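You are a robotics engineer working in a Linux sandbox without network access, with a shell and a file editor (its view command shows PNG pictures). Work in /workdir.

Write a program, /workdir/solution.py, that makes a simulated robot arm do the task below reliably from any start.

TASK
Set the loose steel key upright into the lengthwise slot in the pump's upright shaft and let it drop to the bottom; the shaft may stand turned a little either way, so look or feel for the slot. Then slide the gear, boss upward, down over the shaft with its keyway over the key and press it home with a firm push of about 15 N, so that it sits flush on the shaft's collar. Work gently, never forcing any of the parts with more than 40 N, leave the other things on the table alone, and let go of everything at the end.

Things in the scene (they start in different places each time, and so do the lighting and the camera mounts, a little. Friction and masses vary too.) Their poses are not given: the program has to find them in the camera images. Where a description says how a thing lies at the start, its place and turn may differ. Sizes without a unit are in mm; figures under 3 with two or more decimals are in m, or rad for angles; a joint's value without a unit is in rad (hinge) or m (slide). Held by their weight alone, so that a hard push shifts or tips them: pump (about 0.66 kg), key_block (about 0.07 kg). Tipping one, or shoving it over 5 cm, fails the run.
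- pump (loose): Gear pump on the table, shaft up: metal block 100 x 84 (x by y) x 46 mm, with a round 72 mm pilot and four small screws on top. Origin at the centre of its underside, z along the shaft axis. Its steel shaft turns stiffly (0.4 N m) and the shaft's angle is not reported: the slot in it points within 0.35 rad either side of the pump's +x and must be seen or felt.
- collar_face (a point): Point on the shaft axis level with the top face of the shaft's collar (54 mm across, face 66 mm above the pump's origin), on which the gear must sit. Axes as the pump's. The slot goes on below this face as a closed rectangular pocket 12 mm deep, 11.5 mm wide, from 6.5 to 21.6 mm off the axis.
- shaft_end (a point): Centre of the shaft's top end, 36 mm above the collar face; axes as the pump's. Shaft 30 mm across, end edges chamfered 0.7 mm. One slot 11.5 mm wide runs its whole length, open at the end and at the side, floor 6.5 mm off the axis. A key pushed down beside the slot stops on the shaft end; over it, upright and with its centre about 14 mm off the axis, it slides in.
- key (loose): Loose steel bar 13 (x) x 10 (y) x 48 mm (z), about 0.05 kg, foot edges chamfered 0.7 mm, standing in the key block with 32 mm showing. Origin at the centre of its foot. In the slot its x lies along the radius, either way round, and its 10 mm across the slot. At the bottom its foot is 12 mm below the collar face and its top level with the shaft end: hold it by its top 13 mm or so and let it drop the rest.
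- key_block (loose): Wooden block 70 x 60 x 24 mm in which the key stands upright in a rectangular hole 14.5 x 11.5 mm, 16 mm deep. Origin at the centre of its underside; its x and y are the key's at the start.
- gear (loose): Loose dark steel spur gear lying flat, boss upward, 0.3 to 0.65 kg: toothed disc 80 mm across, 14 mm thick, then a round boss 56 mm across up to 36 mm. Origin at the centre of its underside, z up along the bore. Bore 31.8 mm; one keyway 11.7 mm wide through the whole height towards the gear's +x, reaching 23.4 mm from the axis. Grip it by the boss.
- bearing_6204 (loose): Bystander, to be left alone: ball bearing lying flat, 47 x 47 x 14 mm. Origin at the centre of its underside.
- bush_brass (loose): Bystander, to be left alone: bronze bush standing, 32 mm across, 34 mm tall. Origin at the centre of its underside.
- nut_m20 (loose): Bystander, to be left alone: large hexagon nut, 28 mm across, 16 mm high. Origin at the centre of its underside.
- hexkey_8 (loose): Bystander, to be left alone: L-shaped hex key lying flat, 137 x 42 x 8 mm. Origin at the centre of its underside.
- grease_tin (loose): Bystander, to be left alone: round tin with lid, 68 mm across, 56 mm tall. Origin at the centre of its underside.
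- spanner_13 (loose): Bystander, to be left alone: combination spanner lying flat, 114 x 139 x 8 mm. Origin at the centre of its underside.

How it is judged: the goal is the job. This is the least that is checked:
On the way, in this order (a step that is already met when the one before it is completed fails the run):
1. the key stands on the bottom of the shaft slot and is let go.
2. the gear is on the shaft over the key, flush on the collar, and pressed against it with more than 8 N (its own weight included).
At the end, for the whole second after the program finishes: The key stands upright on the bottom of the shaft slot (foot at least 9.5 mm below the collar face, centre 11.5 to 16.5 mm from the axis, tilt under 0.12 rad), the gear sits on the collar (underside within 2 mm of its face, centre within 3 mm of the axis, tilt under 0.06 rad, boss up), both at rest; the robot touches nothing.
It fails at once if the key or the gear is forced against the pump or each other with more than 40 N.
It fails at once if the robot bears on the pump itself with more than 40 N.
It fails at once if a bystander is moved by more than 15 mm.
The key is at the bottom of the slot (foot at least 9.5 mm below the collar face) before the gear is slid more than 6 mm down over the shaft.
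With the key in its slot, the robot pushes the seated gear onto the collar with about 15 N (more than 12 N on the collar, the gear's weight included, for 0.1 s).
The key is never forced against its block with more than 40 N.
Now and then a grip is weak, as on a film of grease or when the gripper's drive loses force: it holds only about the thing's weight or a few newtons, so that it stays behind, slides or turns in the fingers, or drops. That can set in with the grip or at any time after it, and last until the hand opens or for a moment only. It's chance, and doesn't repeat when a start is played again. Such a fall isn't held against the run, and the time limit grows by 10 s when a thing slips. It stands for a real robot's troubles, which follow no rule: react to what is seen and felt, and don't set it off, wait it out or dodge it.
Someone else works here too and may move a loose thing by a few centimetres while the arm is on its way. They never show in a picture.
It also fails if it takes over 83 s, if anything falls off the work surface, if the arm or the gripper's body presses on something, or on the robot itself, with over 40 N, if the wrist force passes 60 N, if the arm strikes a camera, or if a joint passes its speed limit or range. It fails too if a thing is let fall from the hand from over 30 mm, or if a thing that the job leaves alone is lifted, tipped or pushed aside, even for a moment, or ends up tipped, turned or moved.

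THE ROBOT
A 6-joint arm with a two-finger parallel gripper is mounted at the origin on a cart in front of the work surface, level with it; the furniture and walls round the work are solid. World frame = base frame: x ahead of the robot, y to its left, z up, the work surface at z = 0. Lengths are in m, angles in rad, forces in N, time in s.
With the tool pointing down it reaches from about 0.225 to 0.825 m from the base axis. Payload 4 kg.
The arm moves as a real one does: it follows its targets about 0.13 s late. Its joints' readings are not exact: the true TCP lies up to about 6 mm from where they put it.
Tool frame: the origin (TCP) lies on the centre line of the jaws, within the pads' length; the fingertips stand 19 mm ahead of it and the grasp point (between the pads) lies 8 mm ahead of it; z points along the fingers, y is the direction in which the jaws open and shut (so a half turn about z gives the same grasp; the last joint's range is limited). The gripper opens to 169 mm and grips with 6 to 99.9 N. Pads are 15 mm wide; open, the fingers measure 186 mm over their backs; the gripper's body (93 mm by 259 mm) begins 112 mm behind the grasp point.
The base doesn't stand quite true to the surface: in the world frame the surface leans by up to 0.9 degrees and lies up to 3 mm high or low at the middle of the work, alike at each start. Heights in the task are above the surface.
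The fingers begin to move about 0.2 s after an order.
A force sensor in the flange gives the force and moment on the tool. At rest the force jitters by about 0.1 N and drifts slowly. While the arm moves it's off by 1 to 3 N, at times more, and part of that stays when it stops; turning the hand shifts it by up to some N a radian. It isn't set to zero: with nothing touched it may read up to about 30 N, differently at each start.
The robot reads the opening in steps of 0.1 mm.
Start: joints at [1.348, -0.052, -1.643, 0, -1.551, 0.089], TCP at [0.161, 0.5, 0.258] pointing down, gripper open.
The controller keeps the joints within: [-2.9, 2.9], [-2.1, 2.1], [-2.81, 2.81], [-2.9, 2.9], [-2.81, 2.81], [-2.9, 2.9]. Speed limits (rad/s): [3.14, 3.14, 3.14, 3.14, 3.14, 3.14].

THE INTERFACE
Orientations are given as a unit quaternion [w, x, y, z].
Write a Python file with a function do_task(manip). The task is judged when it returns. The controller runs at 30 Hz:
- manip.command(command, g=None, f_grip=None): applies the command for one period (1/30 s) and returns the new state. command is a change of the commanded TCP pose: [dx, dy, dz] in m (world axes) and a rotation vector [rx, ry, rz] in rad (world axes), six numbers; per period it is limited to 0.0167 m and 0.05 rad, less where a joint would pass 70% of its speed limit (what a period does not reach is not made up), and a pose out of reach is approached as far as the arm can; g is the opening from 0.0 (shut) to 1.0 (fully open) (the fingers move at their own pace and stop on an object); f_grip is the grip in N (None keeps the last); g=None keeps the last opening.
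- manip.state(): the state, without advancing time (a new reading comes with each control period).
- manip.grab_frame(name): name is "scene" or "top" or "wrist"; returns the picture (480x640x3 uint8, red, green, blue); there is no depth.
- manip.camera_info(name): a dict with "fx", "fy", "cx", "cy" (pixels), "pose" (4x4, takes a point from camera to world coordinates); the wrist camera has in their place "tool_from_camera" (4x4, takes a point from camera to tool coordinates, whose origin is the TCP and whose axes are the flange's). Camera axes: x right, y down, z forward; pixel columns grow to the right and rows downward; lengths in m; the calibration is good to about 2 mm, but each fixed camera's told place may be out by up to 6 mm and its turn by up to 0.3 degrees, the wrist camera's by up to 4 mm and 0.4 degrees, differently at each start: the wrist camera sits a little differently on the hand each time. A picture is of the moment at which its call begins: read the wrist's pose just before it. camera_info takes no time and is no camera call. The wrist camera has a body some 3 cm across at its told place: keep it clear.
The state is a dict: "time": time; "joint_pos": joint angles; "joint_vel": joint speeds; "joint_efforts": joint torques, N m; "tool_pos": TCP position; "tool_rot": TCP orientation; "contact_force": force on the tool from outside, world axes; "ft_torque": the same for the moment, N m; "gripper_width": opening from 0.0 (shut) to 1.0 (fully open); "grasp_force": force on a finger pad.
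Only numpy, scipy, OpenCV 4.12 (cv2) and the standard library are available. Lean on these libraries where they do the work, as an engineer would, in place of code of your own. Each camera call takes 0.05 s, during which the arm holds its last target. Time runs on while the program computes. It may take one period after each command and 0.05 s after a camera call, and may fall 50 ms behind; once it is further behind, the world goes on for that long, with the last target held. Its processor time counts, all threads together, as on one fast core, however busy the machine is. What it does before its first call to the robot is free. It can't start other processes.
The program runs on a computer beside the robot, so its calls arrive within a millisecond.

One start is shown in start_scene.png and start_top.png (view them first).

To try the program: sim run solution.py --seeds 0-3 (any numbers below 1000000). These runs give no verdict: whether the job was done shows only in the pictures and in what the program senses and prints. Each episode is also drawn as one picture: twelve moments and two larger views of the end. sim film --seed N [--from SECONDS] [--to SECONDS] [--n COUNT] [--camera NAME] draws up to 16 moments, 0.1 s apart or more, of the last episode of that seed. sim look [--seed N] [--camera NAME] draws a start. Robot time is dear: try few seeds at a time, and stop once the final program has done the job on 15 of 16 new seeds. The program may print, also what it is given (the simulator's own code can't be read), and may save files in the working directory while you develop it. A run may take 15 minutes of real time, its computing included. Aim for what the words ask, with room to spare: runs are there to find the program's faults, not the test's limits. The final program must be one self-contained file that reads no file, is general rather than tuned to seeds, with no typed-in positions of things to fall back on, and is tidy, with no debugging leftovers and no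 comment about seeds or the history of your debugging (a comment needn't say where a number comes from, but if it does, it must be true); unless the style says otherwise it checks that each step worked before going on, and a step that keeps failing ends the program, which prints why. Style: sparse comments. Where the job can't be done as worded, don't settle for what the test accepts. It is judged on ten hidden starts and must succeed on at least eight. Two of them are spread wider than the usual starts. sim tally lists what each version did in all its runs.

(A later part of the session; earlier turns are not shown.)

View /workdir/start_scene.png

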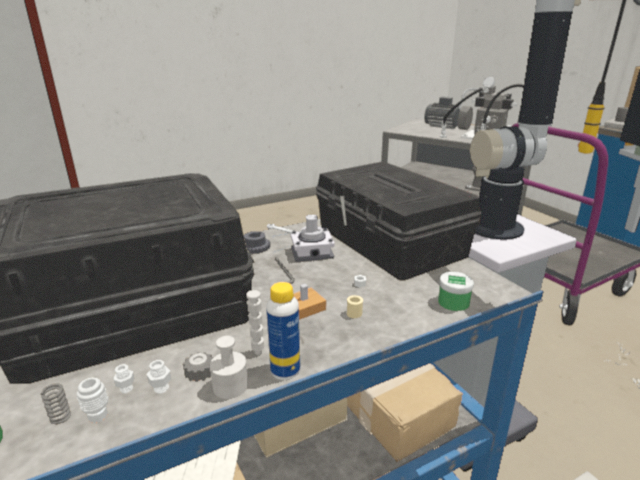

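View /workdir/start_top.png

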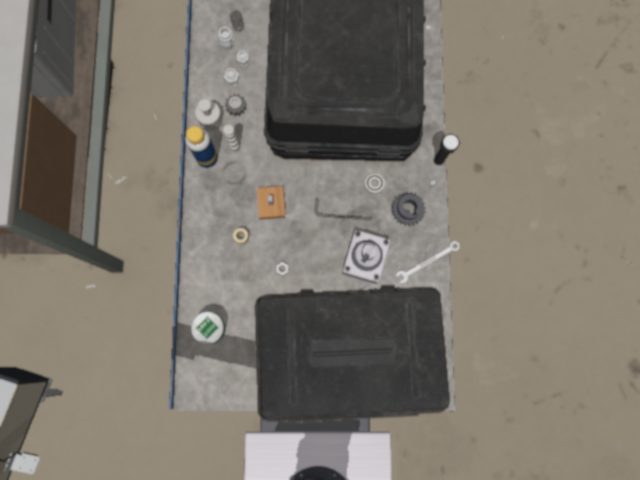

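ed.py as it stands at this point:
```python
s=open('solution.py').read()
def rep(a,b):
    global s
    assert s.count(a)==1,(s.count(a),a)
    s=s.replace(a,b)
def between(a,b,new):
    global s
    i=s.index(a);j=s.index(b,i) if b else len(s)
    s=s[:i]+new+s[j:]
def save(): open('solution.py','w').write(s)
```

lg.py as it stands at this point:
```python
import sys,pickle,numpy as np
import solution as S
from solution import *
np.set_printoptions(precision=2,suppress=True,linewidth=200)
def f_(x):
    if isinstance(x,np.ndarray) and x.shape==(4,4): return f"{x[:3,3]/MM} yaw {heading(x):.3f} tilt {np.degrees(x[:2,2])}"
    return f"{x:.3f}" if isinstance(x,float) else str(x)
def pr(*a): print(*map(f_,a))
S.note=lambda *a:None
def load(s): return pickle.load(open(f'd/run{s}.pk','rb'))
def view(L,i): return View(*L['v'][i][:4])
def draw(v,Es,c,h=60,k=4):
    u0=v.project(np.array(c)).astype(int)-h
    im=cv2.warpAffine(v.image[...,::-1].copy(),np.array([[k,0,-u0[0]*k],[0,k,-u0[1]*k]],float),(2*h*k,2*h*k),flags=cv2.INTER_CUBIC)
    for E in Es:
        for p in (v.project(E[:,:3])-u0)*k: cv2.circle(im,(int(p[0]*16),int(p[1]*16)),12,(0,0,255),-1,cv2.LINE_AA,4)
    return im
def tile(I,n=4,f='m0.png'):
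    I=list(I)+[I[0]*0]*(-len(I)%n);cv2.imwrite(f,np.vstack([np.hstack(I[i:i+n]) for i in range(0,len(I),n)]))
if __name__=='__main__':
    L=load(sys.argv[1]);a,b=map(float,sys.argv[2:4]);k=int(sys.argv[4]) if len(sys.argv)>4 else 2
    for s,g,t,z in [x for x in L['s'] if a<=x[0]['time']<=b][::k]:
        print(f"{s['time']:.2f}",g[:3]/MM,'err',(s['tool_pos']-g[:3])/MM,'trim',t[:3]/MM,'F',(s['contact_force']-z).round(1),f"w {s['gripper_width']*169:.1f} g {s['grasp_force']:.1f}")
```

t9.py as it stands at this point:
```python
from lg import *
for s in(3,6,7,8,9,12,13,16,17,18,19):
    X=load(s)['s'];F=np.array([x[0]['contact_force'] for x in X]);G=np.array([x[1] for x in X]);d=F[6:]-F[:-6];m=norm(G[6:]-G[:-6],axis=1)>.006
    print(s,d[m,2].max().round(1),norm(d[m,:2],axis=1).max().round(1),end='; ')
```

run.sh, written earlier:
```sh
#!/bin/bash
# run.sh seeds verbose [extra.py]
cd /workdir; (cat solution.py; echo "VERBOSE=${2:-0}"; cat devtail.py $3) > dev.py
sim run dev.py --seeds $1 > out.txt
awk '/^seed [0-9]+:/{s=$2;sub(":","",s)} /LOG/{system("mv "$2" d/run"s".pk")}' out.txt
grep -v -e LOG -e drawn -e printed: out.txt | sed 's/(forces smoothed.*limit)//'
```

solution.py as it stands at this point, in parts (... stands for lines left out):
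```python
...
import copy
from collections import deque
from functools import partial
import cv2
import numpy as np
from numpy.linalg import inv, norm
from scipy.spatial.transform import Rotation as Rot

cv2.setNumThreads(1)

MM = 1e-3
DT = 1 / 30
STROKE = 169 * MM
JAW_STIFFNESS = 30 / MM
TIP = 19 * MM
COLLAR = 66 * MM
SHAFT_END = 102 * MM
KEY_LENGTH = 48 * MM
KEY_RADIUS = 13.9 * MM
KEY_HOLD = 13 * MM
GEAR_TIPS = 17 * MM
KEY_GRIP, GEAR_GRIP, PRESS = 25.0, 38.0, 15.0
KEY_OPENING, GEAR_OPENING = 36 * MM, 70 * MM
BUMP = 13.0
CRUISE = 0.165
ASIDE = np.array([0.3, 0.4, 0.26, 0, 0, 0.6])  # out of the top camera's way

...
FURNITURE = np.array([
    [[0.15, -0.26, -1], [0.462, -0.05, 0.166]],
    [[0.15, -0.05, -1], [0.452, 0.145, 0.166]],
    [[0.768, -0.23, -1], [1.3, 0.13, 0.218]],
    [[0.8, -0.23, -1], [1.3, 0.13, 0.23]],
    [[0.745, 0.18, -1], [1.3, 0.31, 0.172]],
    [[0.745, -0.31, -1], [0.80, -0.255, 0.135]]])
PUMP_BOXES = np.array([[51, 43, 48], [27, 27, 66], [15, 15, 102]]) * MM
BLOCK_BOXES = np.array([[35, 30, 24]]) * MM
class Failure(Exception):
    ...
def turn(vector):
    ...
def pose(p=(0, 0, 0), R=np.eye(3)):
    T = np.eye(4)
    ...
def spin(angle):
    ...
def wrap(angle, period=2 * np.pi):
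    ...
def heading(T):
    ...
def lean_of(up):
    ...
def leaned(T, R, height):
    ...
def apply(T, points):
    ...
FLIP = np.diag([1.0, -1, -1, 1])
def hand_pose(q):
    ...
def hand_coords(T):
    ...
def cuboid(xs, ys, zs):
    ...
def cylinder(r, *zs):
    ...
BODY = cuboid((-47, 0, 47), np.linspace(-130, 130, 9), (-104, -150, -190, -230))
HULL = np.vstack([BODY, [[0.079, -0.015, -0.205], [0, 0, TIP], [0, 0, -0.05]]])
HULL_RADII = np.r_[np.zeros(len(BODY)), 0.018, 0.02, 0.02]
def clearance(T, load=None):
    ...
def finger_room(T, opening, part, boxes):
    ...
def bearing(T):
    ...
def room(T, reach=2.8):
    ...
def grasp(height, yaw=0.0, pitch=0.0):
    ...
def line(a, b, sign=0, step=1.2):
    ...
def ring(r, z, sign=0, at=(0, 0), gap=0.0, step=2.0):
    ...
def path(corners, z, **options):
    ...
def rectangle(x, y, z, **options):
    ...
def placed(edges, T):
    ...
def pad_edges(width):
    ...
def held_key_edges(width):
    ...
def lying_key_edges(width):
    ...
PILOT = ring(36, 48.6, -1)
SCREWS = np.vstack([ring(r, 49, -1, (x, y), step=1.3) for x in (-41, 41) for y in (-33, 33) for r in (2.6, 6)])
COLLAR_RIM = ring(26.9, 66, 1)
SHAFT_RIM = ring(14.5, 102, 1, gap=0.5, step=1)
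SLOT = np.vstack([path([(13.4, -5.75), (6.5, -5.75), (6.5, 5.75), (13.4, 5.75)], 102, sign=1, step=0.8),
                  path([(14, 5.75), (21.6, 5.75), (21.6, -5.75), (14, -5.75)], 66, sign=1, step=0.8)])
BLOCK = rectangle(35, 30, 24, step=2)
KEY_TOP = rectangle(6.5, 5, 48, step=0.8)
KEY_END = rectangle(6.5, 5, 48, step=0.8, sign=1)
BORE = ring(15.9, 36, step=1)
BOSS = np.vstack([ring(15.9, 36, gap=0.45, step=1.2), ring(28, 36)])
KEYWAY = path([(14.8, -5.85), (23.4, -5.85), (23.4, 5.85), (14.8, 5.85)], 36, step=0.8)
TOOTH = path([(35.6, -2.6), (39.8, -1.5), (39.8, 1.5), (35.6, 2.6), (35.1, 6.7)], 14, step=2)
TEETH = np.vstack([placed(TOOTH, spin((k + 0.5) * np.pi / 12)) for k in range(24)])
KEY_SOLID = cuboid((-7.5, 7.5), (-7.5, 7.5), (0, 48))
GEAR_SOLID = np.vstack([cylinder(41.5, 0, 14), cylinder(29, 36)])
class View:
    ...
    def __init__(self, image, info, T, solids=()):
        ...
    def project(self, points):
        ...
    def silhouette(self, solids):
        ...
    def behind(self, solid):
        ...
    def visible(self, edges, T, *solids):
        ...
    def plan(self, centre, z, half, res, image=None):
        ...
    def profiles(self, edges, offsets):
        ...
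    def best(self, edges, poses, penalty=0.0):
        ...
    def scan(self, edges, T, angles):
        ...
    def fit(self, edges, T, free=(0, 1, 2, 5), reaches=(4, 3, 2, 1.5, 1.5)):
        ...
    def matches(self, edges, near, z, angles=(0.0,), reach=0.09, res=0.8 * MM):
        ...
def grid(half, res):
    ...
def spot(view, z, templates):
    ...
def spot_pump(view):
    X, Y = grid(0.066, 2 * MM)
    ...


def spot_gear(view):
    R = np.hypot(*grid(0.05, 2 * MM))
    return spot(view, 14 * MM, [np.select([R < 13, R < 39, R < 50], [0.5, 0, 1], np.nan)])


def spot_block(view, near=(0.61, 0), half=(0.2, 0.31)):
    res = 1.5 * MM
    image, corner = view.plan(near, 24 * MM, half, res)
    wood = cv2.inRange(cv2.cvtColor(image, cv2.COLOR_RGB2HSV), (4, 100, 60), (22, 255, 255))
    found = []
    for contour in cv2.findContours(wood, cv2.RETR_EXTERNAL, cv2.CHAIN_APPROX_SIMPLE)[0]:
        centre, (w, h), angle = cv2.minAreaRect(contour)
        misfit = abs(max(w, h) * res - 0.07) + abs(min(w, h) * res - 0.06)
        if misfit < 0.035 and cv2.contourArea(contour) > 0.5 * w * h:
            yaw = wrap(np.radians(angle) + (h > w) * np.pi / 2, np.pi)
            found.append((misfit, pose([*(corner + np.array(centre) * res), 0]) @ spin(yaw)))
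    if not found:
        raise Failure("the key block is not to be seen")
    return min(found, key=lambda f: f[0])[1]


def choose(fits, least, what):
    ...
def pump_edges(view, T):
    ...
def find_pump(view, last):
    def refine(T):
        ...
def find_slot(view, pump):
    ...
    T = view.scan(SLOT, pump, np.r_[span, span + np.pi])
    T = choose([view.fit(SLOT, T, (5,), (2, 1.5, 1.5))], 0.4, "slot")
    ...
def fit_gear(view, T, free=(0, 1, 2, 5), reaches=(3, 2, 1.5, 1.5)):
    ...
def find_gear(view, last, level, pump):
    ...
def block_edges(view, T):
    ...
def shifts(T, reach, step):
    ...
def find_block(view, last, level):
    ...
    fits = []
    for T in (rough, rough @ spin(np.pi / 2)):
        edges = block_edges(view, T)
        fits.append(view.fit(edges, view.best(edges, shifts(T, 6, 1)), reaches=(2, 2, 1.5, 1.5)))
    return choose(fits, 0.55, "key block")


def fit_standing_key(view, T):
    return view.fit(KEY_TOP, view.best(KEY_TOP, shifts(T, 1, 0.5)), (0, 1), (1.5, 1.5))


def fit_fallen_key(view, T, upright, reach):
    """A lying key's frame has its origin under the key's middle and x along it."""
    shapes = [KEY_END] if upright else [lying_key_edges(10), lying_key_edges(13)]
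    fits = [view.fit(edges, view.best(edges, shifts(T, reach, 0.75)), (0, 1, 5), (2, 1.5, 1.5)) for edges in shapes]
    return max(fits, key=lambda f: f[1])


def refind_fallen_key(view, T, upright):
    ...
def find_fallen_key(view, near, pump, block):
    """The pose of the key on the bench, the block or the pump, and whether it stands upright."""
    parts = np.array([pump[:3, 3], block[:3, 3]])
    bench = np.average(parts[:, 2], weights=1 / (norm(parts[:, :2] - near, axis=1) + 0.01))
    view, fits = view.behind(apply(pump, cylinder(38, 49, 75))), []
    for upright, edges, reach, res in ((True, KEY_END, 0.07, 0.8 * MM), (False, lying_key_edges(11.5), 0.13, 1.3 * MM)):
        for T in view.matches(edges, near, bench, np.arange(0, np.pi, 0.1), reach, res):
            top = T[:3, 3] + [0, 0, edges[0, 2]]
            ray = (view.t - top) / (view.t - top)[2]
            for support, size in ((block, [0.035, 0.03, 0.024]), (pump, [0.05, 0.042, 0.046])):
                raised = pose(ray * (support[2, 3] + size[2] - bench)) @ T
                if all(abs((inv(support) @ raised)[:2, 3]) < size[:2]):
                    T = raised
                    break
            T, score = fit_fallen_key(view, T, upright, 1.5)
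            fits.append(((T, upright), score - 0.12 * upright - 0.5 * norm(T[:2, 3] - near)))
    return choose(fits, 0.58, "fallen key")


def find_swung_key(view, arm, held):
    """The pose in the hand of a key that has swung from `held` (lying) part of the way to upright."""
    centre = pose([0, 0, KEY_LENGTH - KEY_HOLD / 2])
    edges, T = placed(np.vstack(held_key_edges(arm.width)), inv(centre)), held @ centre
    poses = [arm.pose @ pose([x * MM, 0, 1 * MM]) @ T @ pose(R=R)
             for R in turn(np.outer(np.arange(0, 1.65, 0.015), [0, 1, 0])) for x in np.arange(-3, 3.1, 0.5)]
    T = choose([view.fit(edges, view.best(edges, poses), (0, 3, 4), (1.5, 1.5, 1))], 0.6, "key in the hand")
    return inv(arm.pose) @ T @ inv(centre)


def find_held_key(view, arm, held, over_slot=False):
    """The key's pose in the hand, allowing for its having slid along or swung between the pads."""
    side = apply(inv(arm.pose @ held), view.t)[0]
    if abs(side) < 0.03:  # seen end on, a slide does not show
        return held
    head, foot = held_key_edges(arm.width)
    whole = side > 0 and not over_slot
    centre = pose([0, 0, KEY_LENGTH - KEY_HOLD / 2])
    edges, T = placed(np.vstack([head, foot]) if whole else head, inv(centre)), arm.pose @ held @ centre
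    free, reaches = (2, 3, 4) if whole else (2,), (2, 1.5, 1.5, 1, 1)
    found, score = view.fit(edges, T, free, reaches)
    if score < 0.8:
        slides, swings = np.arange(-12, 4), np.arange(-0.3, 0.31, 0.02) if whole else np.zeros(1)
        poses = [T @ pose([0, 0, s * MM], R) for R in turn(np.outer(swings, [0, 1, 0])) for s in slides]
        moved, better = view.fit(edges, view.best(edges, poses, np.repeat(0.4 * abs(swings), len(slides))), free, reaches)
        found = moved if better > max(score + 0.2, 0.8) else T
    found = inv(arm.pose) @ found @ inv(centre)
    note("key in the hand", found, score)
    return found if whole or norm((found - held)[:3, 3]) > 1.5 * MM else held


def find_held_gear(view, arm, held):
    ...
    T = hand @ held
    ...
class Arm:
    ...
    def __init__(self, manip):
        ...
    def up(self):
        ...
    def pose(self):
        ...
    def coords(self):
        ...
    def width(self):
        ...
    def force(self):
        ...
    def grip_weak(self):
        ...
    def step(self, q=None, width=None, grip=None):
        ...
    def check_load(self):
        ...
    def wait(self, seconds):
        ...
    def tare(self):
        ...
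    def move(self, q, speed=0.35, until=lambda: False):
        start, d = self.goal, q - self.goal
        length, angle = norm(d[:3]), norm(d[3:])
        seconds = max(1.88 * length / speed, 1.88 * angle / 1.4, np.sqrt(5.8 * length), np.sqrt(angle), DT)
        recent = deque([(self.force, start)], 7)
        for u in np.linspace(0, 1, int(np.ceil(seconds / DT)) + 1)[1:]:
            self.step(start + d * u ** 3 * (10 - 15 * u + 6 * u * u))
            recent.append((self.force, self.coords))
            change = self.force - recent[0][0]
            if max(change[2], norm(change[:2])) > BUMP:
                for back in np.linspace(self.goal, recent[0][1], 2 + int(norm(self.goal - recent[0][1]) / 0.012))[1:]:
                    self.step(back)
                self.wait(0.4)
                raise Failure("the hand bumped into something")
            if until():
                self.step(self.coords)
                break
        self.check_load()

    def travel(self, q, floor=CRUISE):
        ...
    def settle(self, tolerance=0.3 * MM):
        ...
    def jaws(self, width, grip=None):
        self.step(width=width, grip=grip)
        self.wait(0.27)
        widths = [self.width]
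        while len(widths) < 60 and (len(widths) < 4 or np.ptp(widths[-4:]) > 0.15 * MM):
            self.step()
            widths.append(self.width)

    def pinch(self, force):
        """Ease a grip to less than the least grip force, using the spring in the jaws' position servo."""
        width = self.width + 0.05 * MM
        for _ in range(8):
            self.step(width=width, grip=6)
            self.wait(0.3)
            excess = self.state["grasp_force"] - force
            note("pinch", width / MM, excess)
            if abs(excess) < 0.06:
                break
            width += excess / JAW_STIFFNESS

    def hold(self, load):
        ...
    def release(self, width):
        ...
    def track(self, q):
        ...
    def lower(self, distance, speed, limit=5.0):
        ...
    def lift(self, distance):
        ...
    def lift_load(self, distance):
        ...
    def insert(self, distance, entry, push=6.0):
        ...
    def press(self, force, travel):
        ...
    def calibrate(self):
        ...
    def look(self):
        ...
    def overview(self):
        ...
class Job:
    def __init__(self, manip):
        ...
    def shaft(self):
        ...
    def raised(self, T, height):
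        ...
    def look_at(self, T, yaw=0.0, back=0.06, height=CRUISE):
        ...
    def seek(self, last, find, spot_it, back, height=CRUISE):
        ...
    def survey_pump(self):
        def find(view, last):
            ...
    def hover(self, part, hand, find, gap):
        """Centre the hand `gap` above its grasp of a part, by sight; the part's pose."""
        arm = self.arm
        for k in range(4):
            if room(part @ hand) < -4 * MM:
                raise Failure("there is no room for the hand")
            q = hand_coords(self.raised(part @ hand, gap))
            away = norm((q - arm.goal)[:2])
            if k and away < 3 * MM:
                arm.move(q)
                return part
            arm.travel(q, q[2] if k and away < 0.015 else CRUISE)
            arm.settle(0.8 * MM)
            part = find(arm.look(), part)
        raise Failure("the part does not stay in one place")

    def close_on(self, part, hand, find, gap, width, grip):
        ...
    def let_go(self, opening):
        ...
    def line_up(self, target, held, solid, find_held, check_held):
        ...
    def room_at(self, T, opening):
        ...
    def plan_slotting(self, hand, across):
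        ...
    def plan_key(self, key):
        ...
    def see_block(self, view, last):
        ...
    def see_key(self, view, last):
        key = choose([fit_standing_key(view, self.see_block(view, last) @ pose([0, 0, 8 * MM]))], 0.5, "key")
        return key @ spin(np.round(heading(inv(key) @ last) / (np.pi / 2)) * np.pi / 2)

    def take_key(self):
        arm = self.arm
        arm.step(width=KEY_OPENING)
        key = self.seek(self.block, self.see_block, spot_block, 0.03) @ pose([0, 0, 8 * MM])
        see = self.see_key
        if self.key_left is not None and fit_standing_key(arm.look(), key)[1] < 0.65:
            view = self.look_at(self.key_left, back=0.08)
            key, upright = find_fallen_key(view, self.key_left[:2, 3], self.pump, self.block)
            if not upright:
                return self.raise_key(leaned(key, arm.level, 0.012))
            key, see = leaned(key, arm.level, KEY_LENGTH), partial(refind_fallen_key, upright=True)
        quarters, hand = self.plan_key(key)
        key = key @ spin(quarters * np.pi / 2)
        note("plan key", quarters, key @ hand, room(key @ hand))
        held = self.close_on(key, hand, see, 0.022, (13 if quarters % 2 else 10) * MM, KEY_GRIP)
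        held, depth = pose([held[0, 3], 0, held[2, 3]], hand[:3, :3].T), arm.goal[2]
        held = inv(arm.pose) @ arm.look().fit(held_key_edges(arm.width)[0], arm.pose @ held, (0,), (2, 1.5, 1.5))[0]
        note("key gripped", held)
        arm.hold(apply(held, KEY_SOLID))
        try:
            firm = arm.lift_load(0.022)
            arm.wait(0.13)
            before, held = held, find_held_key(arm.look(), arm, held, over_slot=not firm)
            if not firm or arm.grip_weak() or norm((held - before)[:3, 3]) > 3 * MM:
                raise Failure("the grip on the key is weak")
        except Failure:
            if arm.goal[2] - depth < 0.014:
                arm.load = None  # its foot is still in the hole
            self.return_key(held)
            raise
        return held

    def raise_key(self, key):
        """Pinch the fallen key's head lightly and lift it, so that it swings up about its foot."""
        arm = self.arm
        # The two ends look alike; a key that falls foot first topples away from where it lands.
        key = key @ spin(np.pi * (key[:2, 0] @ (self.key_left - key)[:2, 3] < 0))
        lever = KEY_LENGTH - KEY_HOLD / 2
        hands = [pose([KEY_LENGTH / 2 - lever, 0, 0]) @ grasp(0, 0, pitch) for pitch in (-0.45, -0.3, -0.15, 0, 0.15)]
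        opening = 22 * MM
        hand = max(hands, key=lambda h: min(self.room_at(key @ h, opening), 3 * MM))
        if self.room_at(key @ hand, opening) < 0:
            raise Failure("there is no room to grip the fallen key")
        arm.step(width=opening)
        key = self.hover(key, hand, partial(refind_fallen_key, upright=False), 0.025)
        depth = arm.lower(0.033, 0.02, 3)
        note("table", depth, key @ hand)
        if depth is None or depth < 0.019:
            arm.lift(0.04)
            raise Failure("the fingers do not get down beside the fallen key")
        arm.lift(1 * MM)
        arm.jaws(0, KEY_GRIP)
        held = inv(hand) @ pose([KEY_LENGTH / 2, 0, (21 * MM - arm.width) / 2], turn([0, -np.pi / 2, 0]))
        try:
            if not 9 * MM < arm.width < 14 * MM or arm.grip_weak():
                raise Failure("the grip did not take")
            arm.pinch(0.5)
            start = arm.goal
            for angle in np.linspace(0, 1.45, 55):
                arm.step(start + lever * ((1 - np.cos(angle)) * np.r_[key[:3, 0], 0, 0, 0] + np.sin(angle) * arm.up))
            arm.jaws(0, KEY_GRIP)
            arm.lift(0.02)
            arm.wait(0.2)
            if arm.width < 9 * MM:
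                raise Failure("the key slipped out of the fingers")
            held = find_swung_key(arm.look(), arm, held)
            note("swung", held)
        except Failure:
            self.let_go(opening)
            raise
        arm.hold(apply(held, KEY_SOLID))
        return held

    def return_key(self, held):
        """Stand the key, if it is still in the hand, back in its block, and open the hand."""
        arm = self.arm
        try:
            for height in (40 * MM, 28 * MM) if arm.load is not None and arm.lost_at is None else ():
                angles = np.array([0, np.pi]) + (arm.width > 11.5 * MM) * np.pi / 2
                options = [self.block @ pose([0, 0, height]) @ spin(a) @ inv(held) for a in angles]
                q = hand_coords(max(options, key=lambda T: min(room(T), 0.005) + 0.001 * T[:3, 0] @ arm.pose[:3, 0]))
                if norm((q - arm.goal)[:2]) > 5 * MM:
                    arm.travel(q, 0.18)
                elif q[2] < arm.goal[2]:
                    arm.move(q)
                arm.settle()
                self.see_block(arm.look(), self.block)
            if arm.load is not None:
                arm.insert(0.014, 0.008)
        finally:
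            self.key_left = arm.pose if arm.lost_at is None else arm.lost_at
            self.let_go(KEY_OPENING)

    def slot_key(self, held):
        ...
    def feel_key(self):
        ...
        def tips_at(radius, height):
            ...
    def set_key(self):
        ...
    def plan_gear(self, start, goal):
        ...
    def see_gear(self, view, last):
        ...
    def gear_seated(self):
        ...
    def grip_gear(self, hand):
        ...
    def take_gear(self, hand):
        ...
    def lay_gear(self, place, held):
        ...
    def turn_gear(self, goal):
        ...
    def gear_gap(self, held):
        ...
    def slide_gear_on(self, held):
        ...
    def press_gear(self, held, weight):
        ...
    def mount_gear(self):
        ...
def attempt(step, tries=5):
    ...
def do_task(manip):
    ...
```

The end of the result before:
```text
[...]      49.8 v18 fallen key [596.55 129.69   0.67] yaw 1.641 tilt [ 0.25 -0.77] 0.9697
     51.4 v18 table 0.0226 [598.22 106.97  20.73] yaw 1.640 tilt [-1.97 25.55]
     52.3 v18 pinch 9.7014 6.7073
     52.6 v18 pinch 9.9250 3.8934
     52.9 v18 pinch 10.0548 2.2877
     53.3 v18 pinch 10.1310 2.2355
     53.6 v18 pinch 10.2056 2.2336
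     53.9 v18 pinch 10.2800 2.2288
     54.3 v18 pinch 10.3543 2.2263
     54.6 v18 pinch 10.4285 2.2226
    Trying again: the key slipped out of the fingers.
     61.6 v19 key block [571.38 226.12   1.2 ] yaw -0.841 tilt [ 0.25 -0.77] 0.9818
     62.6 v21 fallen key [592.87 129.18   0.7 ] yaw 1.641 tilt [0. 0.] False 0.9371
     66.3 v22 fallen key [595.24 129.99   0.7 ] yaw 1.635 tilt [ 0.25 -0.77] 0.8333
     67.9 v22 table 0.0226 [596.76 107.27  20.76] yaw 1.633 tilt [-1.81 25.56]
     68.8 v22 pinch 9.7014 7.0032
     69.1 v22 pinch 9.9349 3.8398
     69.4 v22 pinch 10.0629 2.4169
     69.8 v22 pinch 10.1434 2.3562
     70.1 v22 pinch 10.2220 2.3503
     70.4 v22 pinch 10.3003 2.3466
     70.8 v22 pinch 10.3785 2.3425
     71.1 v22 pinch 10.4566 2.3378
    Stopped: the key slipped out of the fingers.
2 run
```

```bash
cd /workdir; cp d/run15.pk d/runsw.pk; cat > e10.py <<'E'
from ed import *
between("    def raise_key(","    def return_key(",'''    def raise_key(self, key):
        """Stand a lying key up by lifting its head in a light pinch, so that it swings about its foot."""
        arm = self.arm
        # The two ends look alike; a key that falls foot first topples away from where it lands.
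        key = key @ spin(np.pi * (key[:2, 0] @ (self.key_left - key)[:2, 3] < 0))
        lever, opening = KEY_LENGTH - KEY_HOLD / 2, 22 * MM
        hands = [pose([KEY_LENGTH / 2 - lever, 0, 0]) @ grasp(0, 0, pitch) for pitch in (0, -0.12, 0.15, 0.3)]
        hand = max(hands, key=lambda h: min(self.room_at(key @ h, opening), 3 * MM))
        if self.room_at(key @ hand, opening) < 0:
            raise Failure("there is no room to grip the fallen key")
        arm.step(width=opening)
        key = self.hover(key, hand, partial(refind_fallen_key, upright=False), 0.025)
        try:
            depth = arm.lower(0.033, 0.02, 3)
            note("table", depth, key @ hand)
            if depth is None or depth < 0.019:
                raise Failure("the fingers do not get down beside the fallen key")
            arm.lift(1.5 * MM)
            arm.settle(0.15 * MM)
            arm.jaws(0, 6)
            if not 9 * MM < arm.width < 14 * MM:
                raise Failure("the grip did not take")
            held = inv(hand) @ pose([KEY_LENGTH / 2, 0, (20 * MM - arm.width) / 2], turn([0, -np.pi / 2, 0]))
            arm.pinch(0.5)
            start = arm.goal
            for angle in np.linspace(0, 1.45, 55):
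                arm.step(start + lever * ((1 - np.cos(angle)) * np.r_[key[:3, 0], 0, 0, 0] + np.sin(angle) * arm.up))
            self.key_left = arm.pose
            arm.jaws(0, KEY_GRIP)
            if arm.width < 9 * MM:
                raise Failure("the key slipped out of the fingers")
            arm.lift(0.01)
            arm.wait(0.2)
            held = find_swung_key(arm.look(), arm, held)
            note("swung", held)
            standing = key @ pose([KEY_LENGTH / 2 - KEY_HOLD, 0, 0.025 - depth])
            arm.move(hand_coords(self.raised(standing, 0.008) @ inv(held)))
            if arm.lower(0.016, 0.012, 2.5) is None:
                raise Failure("the key does not come to stand")
        finally:
            self.let_go(opening)
        arm.step(width=KEY_OPENING)
        return standing

''')
rep('''            if not upright:
                return self.raise_key(leaned(key, arm.level, 0.012))
            key, see = leaned(key, arm.level, KEY_LENGTH), partial(refind_fallen_key, upright=True)
''','''            key = leaned(key, arm.level, KEY_LENGTH) if upright else self.raise_key(leaned(key, arm.level, 0.012))
            see = partial(refind_fallen_key, upright=True)
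''')
rep("(0, 3, 4), (1.5, 1.5, 1))], 0.6","(0, 4), (1.5, 1.5, 1))], 0.55")
rep("width = self.width + 0.05 * MM","width = self.width - 0.05 * MM")
rep("abs(excess) < 0.06","abs(excess) < 0.1")
rep("- 0.5 * norm(T[:2, 3] - near)","- 0.3 * norm(T[:2, 3] - near)")
rep("arm.travel(q, q[2] if k and away < 0.015 else CRUISE)","arm.travel(q, q[2] if away < 0.015 and norm((q - arm.goal)[3:]) < 0.7 else CRUISE)")
save()
E
python3 e10.py; ./run.sh 15,17,18 1 xE.py | cut -c1-130 | awk '/^seed|peaks/{print} /drop/{p=1} /^seed/{p=0} p'
cat > t9.py <<'E'
from lg import *
I=[]
for s in('sw',15,17,18):
    L=load(s)
    for t,i,a in L['n']:
        if a[0]=='key in the hand' and a[1][0,3]>.3:I.append(draw(view(L,i),[placed(np.vstack(held_key_edges([x[0] for x in L['s'] if x[0]['time']<=t][-1]['gripper_width']*.169)),a[1])],apply(a[1],[0,0,.03]),48,5))
tile(I)
E
python3 t9.py
```

View /workdir/m0.png

```text
seed 15: stopped at 31.03 s: the arm or the gripper's body pressed on something with over 40 N (gripper body/arm wrist3 on case_bi
  peaks : {'wrist_N': 41.13, 'joint_speed': 0.5}
     13.4 v6 drop [ 652.59 -218.18  181.09] yaw 0.000 tilt [0. 0.]
    Trying again: the part slipped out of the fingers.
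     18.4 v7 key block [ 659.54 -245.09   -4.13] yaw 0.235 tilt [ 0.84 -1.12] 0.8250
     19.4 v9 fallen key [ 636.73 -169.75   -3.81] yaw 2.127 tilt [0. 0.] False 0.9847
     22.2 v10 fallen key [ 636.64 -171.19   -3.84] yaw -1.015 tilt [ 0.84 -1.12] 0.8485
     23.9 v10 table 0.0231 [ 626.99 -155.55   16.37] yaw -1.015 tilt [ 2.78 -4.71]
     25.7 v10 pinch 12.8659 2.4355
     26.1 v10 pinch 12.9471 0.6098
     26.4 v10 pinch 12.9674 0.2322
     26.7 v10 pinch 12.9751 0.1008
     27.1 v10 pinch 12.9785 0.0461
     29.8 v11 key in the hand [ 641.28 -189.69   47.26] yaw -0.991 tilt [-20.14  33.24] 0.4091
seed 17: stopped at 83.00 s: out of time (83.0 s, 0.84 s of it while the program computed)
  peaks : {'wrist_N': 10.49, 'joint_speed': 0.49}
     14.9 v6 drop [579.05 192.81 181.86] yaw 0.000 tilt [0. 0.]
    Trying again: the part slipped out of the fingers.
     19.3 v7 key block [570.95 226.32   1.21] yaw -0.839 tilt [ 0.25 -0.77] 0.9879
     20.2 v9 fallen key [596.81 128.41   0.71] yaw 1.702 tilt [0. 0.] False 0.9042
     23.9 v10 fallen key [597.98 127.93   0.7 ] yaw 1.698 tilt [ 0.25 -0.77] 0.7879
     25.6 v10 table 0.0235 [600.28 110.32  19.46] yaw 1.698 tilt [-0.25  0.77]
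     27.5 v10 pinch 9.8853 2.8915
     27.8 v10 pinch 9.9817 0.8845
     28.2 v10 pinch 10.0112 0.4220
     28.5 v10 pinch 10.0252 0.1726
     28.8 v10 pinch 10.0310 0.0929
    Trying again: the key slipped out of the fingers.
     35.4 v11 key block [570.93 226.32   1.36] yaw -0.838 tilt [ 0.25 -0.77] 1.0000
     36.5 v13 fallen key [597.24 128.48   0.22] yaw 1.704 tilt [0. 0.] False 0.8748
     40.4 v14 fallen key [598.14 127.92   0.21] yaw 1.702 tilt [ 0.25 -0.77] 0.9242
     42.0 v14 table 0.0231 [600.52 110.32  18.96] yaw 1.702 tilt [-0.25  0.77]
     43.9 v14 pinch 9.8853 2.5316
     44.2 v14 pinch 9.9697 0.1959
     44.6 v14 pinch 9.9762 0.0149
     47.3 v15 key in the hand [596.5  148.85  61.22] yaw 1.703 tilt [  5.15 -38.52] 0.6136
     47.3 v15 swung [29.85 -0.   46.17] yaw -0.000 tilt [-38.27  -0.  ]
    Trying again: the key does not come to stand.
     54.4 v16 key block [570.93 226.32   1.26] yaw -0.839 tilt [ 0.25 -0.77] 1.0000
     55.5 v18 fallen key [597.39 134.14   0.15] yaw 1.727 tilt [0. 0.] False 0.9671
     59.6 v19 fallen key [598.28 133.85   0.15] yaw 1.727 tilt [ 0.25 -0.77] 0.9545
     61.3 v19 table 0.0230 [601.08 116.31  18.9 ] yaw 1.727 tilt [-0.25  0.77]
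     63.1 v19 pinch 9.8853 2.7037
     63.5 v19 pinch 9.9754 0.8571
     63.8 v19 pinch 10.0040 0.0383
    Trying again: the key slipped out of the fingers.
     70.4 v20 key block [570.93 226.32   1.19] yaw -0.839 tilt [ 0.25 -0.77] 1.0000
     71.5 v22 fallen key [599.02 134.34   0.17] yaw 1.726 tilt [0. 0.] False 0.9351
     75.6 v23 fallen key [599.98 133.93   0.16] yaw 1.722 tilt [ 0.25 -0.77] 0.9697
     77.2 v23 table 0.0230 [602.7  116.38  18.91] yaw 1.722 tilt [-0.25  0.77]
     79.1 v23 pinch 9.8853 2.8374
     79.4 v23 pinch 9.9799 0.9684
     79.7 v23 pinch 10.0122 0.1173
     80.1 v23 pinch 10.0161 0.0564
seed 18: ran (47.09 s, 0.61 s of it while the program computed)
  peaks : {'wrist_N': 36.11, 'joint_speed': 0.76}; upsets: ['pump was moved 35 mm at 2.8 s']
     12.5 v6 drop [620.53 213.89 181.6 ] yaw 0.000 tilt [0. 0.]
    Trying again: the part slipped out of the fingers.
     15.9 v7 key block [620.01 243.58   1.56] yaw 0.562 tilt [ 0.03 -0.89] 0.8438
     16.9 v9 fallen key [650.01 182.92   0.81] yaw 2.917 tilt [0. 0.] False 0.8054
     22.2 v10 fallen key [651.65 182.32   0.8 ] yaw 2.915 tilt [ 0.03 -0.89] 0.8788
     23.9 v10 table 0.0230 [668.72 178.1   19.73] yaw 2.915 tilt [-0.03  0.89]
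     25.7 v10 pinch 12.8659 2.5923
     26.1 v10 pinch 12.9523 0.8434
     26.4 v10 pinch 12.9804 -0.0990
     29.1 v11 key in the hand [634.3  185.71  59.94] yaw 2.955 tilt [ 51.89 -12.27] 0.6818
     29.1 v11 swung [37.25 -0.   30.1 ] yaw -0.000 tilt [-53.24   0.  ]
    Trying again: the hand bumped into something.
     37.9 v12 key block [620.03 243.3    0.34] yaw 0.562 tilt [ 0.03 -0.89] 1.0000
     37.9 v13 plan key 0 [620.06 242.34  62.33] yaw 0.562 tilt [-0.03  0.89] 0.0289
     40.5 v14 key block [620.59 242.94   2.03] yaw 0.563 tilt [ 0.03 -0.89] 0.8632
     40.5 v14 key [620.46 244.9   10.07] yaw 0.563 tilt [ 0.03 -0.89] 0.1607
    Trying again: the key is not to be seen.
     42.3 v15 key block [620.04 243.25   0.84] yaw 0.562 tilt [ 0.03 -0.89] 0.9923
     43.3 v17 fallen key [629.29 185.39  -0.09] yaw 2.904 tilt [0. 0.] False 0.7854
    Trying again: there is no room to grip the fallen key.
     44.5 v18 key block [620.06 243.24   0.82] yaw 0.562 tilt [ 0.03 -0.89] 1.0000
     45.5 v20 fallen key [629.36 185.38  -0.1 ] yaw 2.906 tilt [0. 0.] False 0.7855
    Stopped: there is no room to grip the fallen key.
3 run
```

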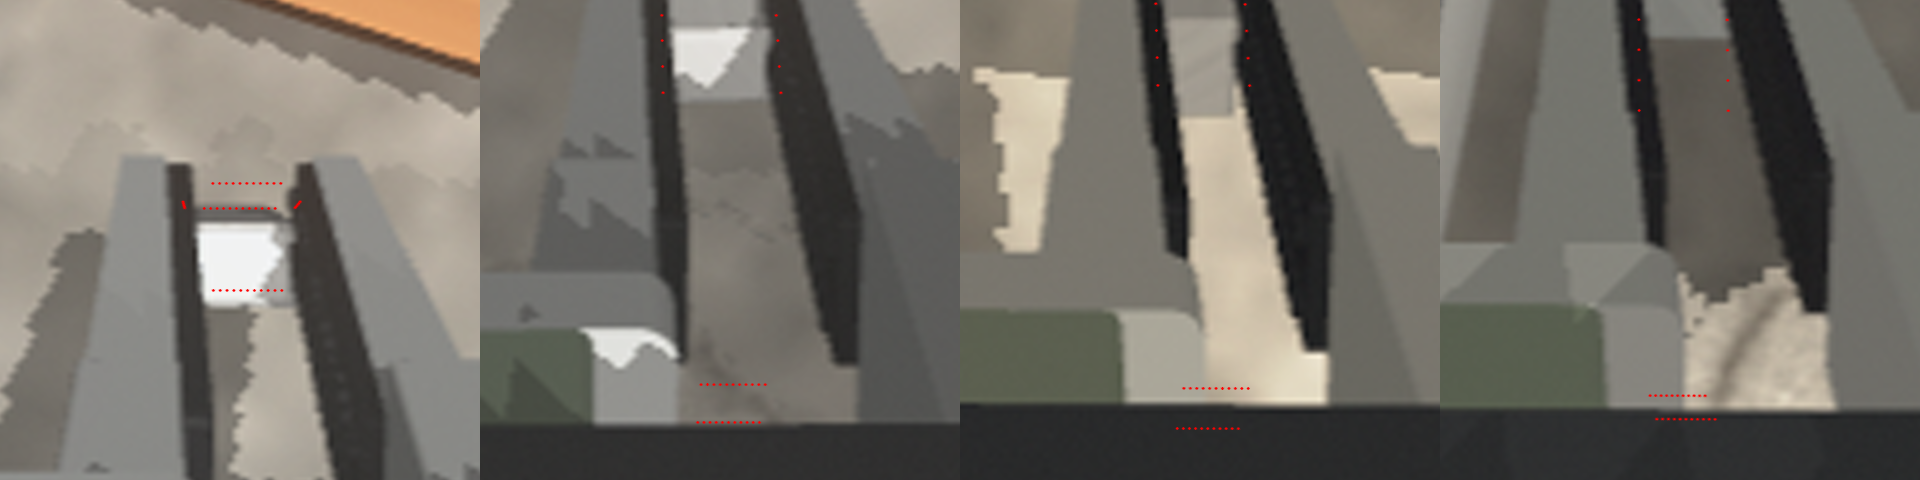

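```bash
cd /workdir; sed -i 's/,a\[1\])\],apply(a\[1\],\[0,0,.03\])/,a[1]@pose([0,0,-.0415]))],apply(a[1],[0,0,-.015])/' t9.py; python3 t9.py; grep "^seed 15:" out.txt; python3 lg.py 15 27.2 31.1 8
```

View /workdir/m0.png

```text
seed 15: stopped at 31.03 s: the arm or the gripper's body pressed on something with over 40 N (gripper body/arm wrist3 on case_big_c3) (31.03 s, 0.29 s of it while the program computed)
27.21 [ 627.16 -155.79   23.1 ] err [ 0.01  0.52 -2.2 ] trim [-1.83  1.34  0.7 ] F [-0.1  0.4 -1.7] w 13.1 g 0.5
27.48 [ 628.16 -157.37   31.8 ] err [-1.74  1.4  -4.4 ] trim [-1.83  1.34  0.7 ] F [-1.1  0.3 -1.9] w 12.9 g 0.3
27.74 [ 630.12 -160.5    39.9 ] err [-1.11  1.41 -2.79] trim [-1.83  1.34  0.7 ] F [-0.8  0.2 -2. ] w 12.9 g 0.3
28.01 [ 632.94 -165.02   47.03] err [-1.25  2.22 -1.87] trim [-1.83  1.34  0.7 ] F [-0.4  1.  -1.5] w 12.9 g 0.3
28.27 [ 636.5  -170.72   52.85] err [-1.09  2.75  0.15] trim [-1.83  1.34  0.7 ] F [-0.2  0.3 -1.9] w 12.9 g 0.2
28.54 [ 640.63 -177.36   57.11] err [-1.74  3.26 -0.39] trim [-1.83  1.34  0.7 ] F [-0.2 -0.1 -1.3] w 12.9 g 0.3
28.81 [ 645.13 -184.61   59.61] err [-3.36  3.87 -0.47] trim [-1.83  1.34  0.7 ] F [-7.4  2.6 -0.5] w 12.9 g 0.3
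29.07 [ 646.88 -187.42   60.06] err [-6.06  2.54 -1.17] trim [-1.83  1.34  0.7 ] F [-20.6   6.    2.9] w 13.1 g 1.2
29.34 [ 646.88 -187.43   60.22] err [-6.16  2.29 -1.37] trim [-1.83  1.34  0.7 ] F [-20.8   5.7   2.7] w 12.1 g 25.0
29.61 [ 647.03 -187.62   70.06] err [-7.11  1.54 -8.05] trim [-1.83  1.34  0.7 ] F [-14.3   1.9  -5. ] w 12.1 g 25.0
29.93 [ 647.03 -187.62   70.06] err [-7.32  0.87 -6.1 ] trim [-1.83  1.34  0.7 ] F [-13.9   2.2  -4.5] w 12.1 g 25.0
30.19 [ 647.03 -187.62   70.06] err [-7.31  0.79 -5.91] trim [-1.83  1.34  0.7 ] F [-14.3   1.9  -3.9] w 21.6 g 0.0
30.46 [ 647.1  -187.71   74.93] err [ -7.42   0.79 -10.48] trim [-1.83  1.34  0.7 ] F [-12.9   1.9  -5.6] w 22.0 g 0.0
30.73 [ 647.58 -188.35  107.73] err [ -8.12  -1.19 -19.88] trim [-1.83  1.34  0.7 ] F [-15.8   1.   -3.9] w 22.0 g 0.0
30.99 [ 639.39 -188.95   74.98] err [10.04 -1.13 27.45] trim [-1.83  1.34  0.7 ] F [-20.2   0.3  41.7] w 22.0 g 0.0
```

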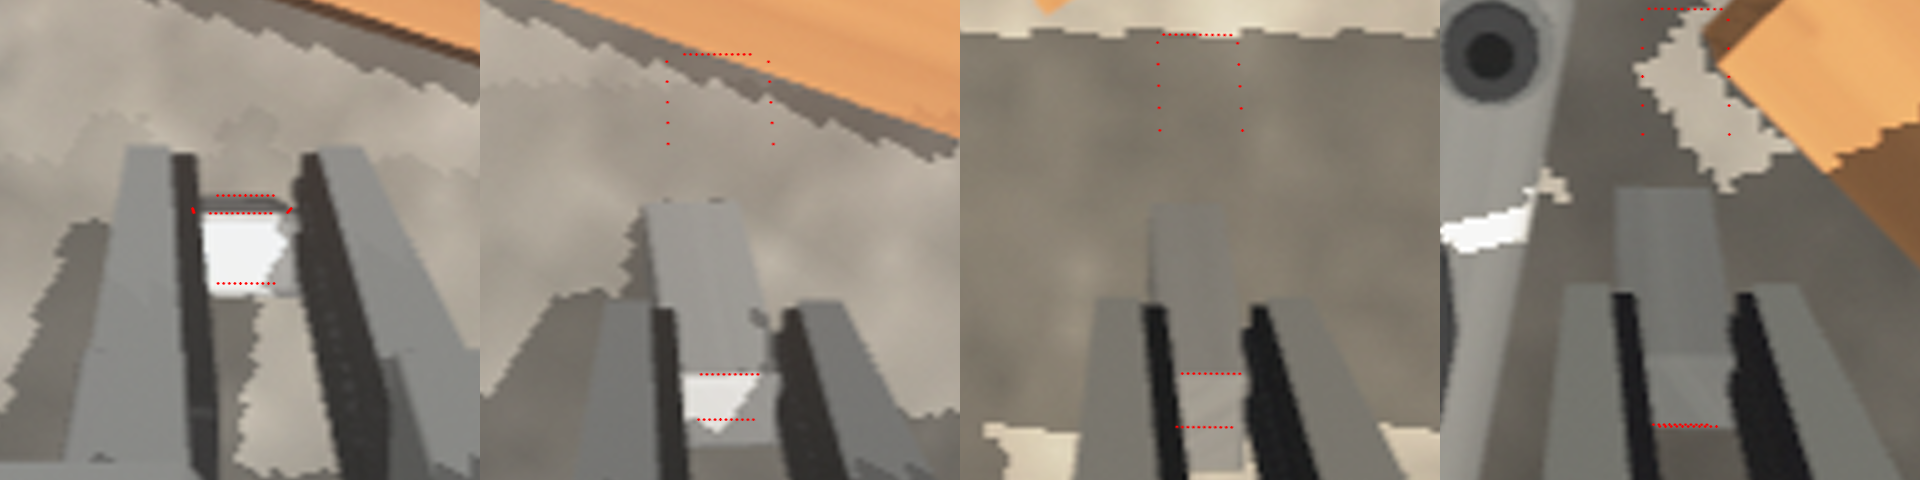

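```bash
cd /workdir; cat > e11.py <<'E'
from ed import *
between("def find_swung_key(","def find_held_key(","")
between("    def pinch(","    def hold(","")
rep("JAW_STIFFNESS = 30 / MM\n","")
rep("GEAR_TIPS =","PINCH = 0.025 * MM  # jaws this much narrower than the key press on it with under 1 N\nGEAR_TIPS =")
between("        lever, opening = ","    def return_key(",'''        lever, opening = KEY_LENGTH - KEY_HOLD / 2, 22 * MM

        def arc(thickness):
            a, h = np.linspace(0, np.pi / 2, 55), thickness / 2
            ahead, up = lever * (1 - np.cos(a)) + h * np.sin(a), lever * np.sin(a) - h * (1 - np.cos(a))
            return np.outer(ahead, key[:3, 0]) + np.outer(up, key[:3, 2])

        def space(hand):
            return min(3 * MM, *(self.room_at(pose(p) @ key @ hand, opening) for p in arc(0.013)[::18]))

        hand = max((pose([KEY_LENGTH / 2 - lever, 0, 0]) @ grasp(0, yaw, pitch)
                    for pitch in (0, -0.2, 0.2, -0.4, 0.4) for yaw in np.pi * (np.arange(2) + (key[0, 0] < 0))), key=space)
        if space(hand) < 0:
            raise Failure("there is no room to grip the fallen key")
        arm.step(width=opening)
        key = self.hover(key, hand, partial(refind_fallen_key, upright=False), 0.025)
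        try:
            depth = arm.lower(0.033, 0.02, 3)
            note("table", depth, key @ hand)
            if depth is None or depth < 0.019:
                raise Failure("the fingers do not get down beside the fallen key")
            arm.lift(1.5 * MM)
            arm.jaws(0, 6)
            width = 10 * MM if arm.width < 11.5 * MM else 13 * MM
            if abs(arm.width - width) > 1 * MM:
                raise Failure("the grip did not take")
            arm.jaws(width - PINCH)
            start, thickness = arm.goal, 23 * MM - width
            for shift in arc(thickness):
                arm.step(start + np.r_[shift, 0, 0, 0])
            arm.wait(0.3)
            self.key_left = arm.pose
        finally:
            self.let_go(opening)
        arm.step(width=KEY_OPENING)
        return key @ pose([(KEY_LENGTH + thickness) / 2, 0, 0]) @ spin(np.pi / 2 * (width > thickness))

''')
rep("max(change[2], norm(change[:2])) > BUMP:","max(change[2], norm(change[:2])) > BUMP and d[2] < 0.9 * length:")
rep('''                self.wait(0.4)
''','''                self.wait(0.4)
                self.goal = self.coords
                self.sent = hand_pose(self.goal + self.trim)
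''')
rep("def spot_block(",'''def wooden(image):
    return cv2.inRange(cv2.cvtColor(image, cv2.COLOR_RGB2HSV), (4, 100, 40), (22, 255, 255))


def spot_block(''')
rep("    wood = cv2.inRange(cv2.cvtColor(image, cv2.COLOR_RGB2HSV), (4, 100, 60), (22, 255, 255))\n","")
rep("findContours(wood,","findContours(wooden(image),")
rep("fit_standing_key(arm.look(), key)[1] < 0.65:","block_empty(arm.look(), key):")
between("def fit_standing_key(","def fit_fallen_key",'''def block_empty(view, key):
    top = apply(key, [0, 0, KEY_LENGTH])
    return np.mean(wooden(view.plan(top, top[2], 3 * MM, 1 * MM)[0]) > 0) > 0.5


''')
rep('key = choose([fit_standing_key(view, self.see_block(view, last) @ pose([0, 0, 8 * MM]))], 0.5, "key")','''key = self.see_block(view, last) @ pose([0, 0, 8 * MM])
        key = choose([view.fit(KEY_TOP, view.best(KEY_TOP, shifts(key, 1, 0.5)), (0, 1), (1.5, 1.5))], 0.5, "key")''')
save()
E
python3 e11.py; sed -i '/^Job.mount_gear/d' xE.py; ./run.sh 15,17,18 1 xE.py | cut -c1-130 | awk '/^seed|peaks/{print} /drop/{p=1} /^seed/{p=0} p' | grep -v "v[0-9]* \(gear\|pump\|seat\)"
```

```text
seed 15: ran (31.2 s, 0.62 s of it while the program computed)
  peaks : {'wrist_N': 2.27, 'joint_speed': 0.44}
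     19.3 v11 drop [ 652.34 -218.54  180.94] yaw 0.000 tilt [0. 0.]
    Trying again: the part slipped out of the fingers.
     24.3 v12 key block [ 659.4  -244.98   -4.04] yaw 0.234 tilt [ 0.84 -1.12] 0.8438
     25.3 v14 fallen key [ 639.84 -172.57   -3.74] yaw 1.898 tilt [0. 0.] False 0.9857
    Trying again: there is no room to grip the fallen key.
     26.5 v15 key block [ 659.25 -245.21   -4.27] yaw 0.235 tilt [ 0.84 -1.12] 0.8375
     27.5 v17 fallen key [ 639.86 -172.59   -3.93] yaw 1.899 tilt [0. 0.] False 0.9857
    Trying again: there is no room to grip the fallen key.
     28.7 v18 key block [ 659.23 -245.21   -4.26] yaw 0.235 tilt [ 0.84 -1.12] 0.8313
     29.7 v20 fallen key [ 639.86 -172.59   -3.92] yaw 1.899 tilt [0. 0.] False 0.9857
    Stopped: there is no room to grip the fallen key.
seed 17: ran (75.26 s, 0.69 s of it while the program computed)
  peaks : {'wrist_N': 16.09, 'joint_speed': 0.61}
     14.9 v6 drop [579.05 192.82 181.86] yaw 0.000 tilt [0. 0.]
    Trying again: the part slipped out of the fingers.
     19.2 v7 key block [570.9  226.28   1.17] yaw -0.839 tilt [ 0.25 -0.77] 0.9939
     20.2 v9 fallen key [596.34 128.6    0.68] yaw 1.685 tilt [0. 0.] False 0.9649
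     23.6 v10 fallen key [597.43 128.31   0.67] yaw 1.687 tilt [ 0.25 -0.77] 0.9545
     25.3 v10 table 0.0235 [599.54 110.67  19.43] yaw -1.455 tilt [-0.25  0.77]
     29.4 v10 plan key 2 [594.13 157.87  55.09] yaw -1.455 tilt [-0.25  0.77] 0.0135
     30.1 v11 fallen key [595.45 159.51   1.1 ] yaw -1.432 tilt [ 0.25 -0.77] 0.2500
    Trying again: the fallen key is not to be seen.
     33.1 v12 key block [570.91 226.28   1.26] yaw -0.839 tilt [ 0.25 -0.77] 0.9879
     34.2 v14 fallen key [593.33 155.05   0.33] yaw 1.685 tilt [0. 0.] False 0.9688
     37.6 v15 fallen key [594.09 154.9    0.32] yaw 1.684 tilt [ 0.25 -0.77] 0.9697
     39.3 v15 table 0.0229 [596.16 137.26  19.08] yaw -1.457 tilt [-0.25  0.77]
     43.4 v15 plan key 2 [590.87 184.48  54.74] yaw -1.457 tilt [-0.25  0.77] 0.0155
     44.0 v16 fallen key [591.52 185.83   0.75] yaw -1.422 tilt [ 0.25 -0.77] 1.0000
     45.6 v17 key gripped [ 0.32  0.   54.17] yaw 0.000 tilt [-0.  0.]
     46.5 v18 key in the hand [-0.17 -0.42 53.97] yaw -0.000 tilt [0.67 0.57] 0.8864
     49.1 v19 key in the hand [-0.19 -0.15 53.91] yaw -0.000 tilt [0.69 0.21] 1.0000
     50.0 v20 key in the hand [-0.19 -0.15 53.95] yaw -0.000 tilt [0.69 0.21] 1.0000
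     53.1 v20 insert 0.0360 0.0363 0.0000 [-1.17  0.24  0.62]
     53.1 v21 stuck? 0.5455 0.6364
     55.9 v22 feel 0.0009
     58.0 v23 plan gear [ 618.04 -239.63   34.44] yaw -0.198 tilt [-0.25  0.77] 0.0550
     70.7 v28 insert 0.0363 0.0370 0.0000 [-0.22  0.11  0.75]
     72.3 v29 press 0.0105 [-4.52  0.61 18.85]
     72.5 v30 press gap -0.0017
    Done: the key is in its slot and the gear is pressed home.
seed 18: ran (24.84 s, 0.92 s of it while the program computed)
  peaks : {'wrist_N': 2.55, 'joint_speed': 0.41}; upsets: ['pump was moved 35 mm at 2.8 s']
     12.5 v6 drop [620.53 213.89 181.6 ] yaw 0.000 tilt [0. 0.]
    Trying again: the part slipped out of the fingers.
     15.9 v7 key block [620.08 243.61   1.62] yaw 0.561 tilt [ 0.03 -0.89] 0.8250
     16.9 v9 fallen key [650.95 183.93   0.85] yaw 2.916 tilt [0. 0.] False 0.7448
    Trying again: there is no room to grip the fallen key.
     18.0 v10 key block [620.12 243.65   1.44] yaw 0.562 tilt [ 0.03 -0.89] 0.8125
     19.0 v12 fallen key [650.98 183.91   0.72] yaw 2.916 tilt [0. 0.] False 0.7599
    Trying again: there is no room to grip the fallen key.
     20.2 v13 key block [620.1  243.65   1.46] yaw 0.562 tilt [ 0.03 -0.89] 0.8125
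     21.1 v15 fallen key [650.93 183.92   0.74] yaw 2.915 tilt [0. 0.] False 0.7296
    Trying again: there is no room to grip the fallen key.
     22.3 v16 key block [620.07 243.65   1.42] yaw 0.562 tilt [ 0.03 -0.89] 0.8187
     23.2 v18 fallen key [650.94 183.92   0.71] yaw 2.915 tilt [0. 0.] False 0.7296
    Stopped: there is no room to grip the fallen key.
3 run
```

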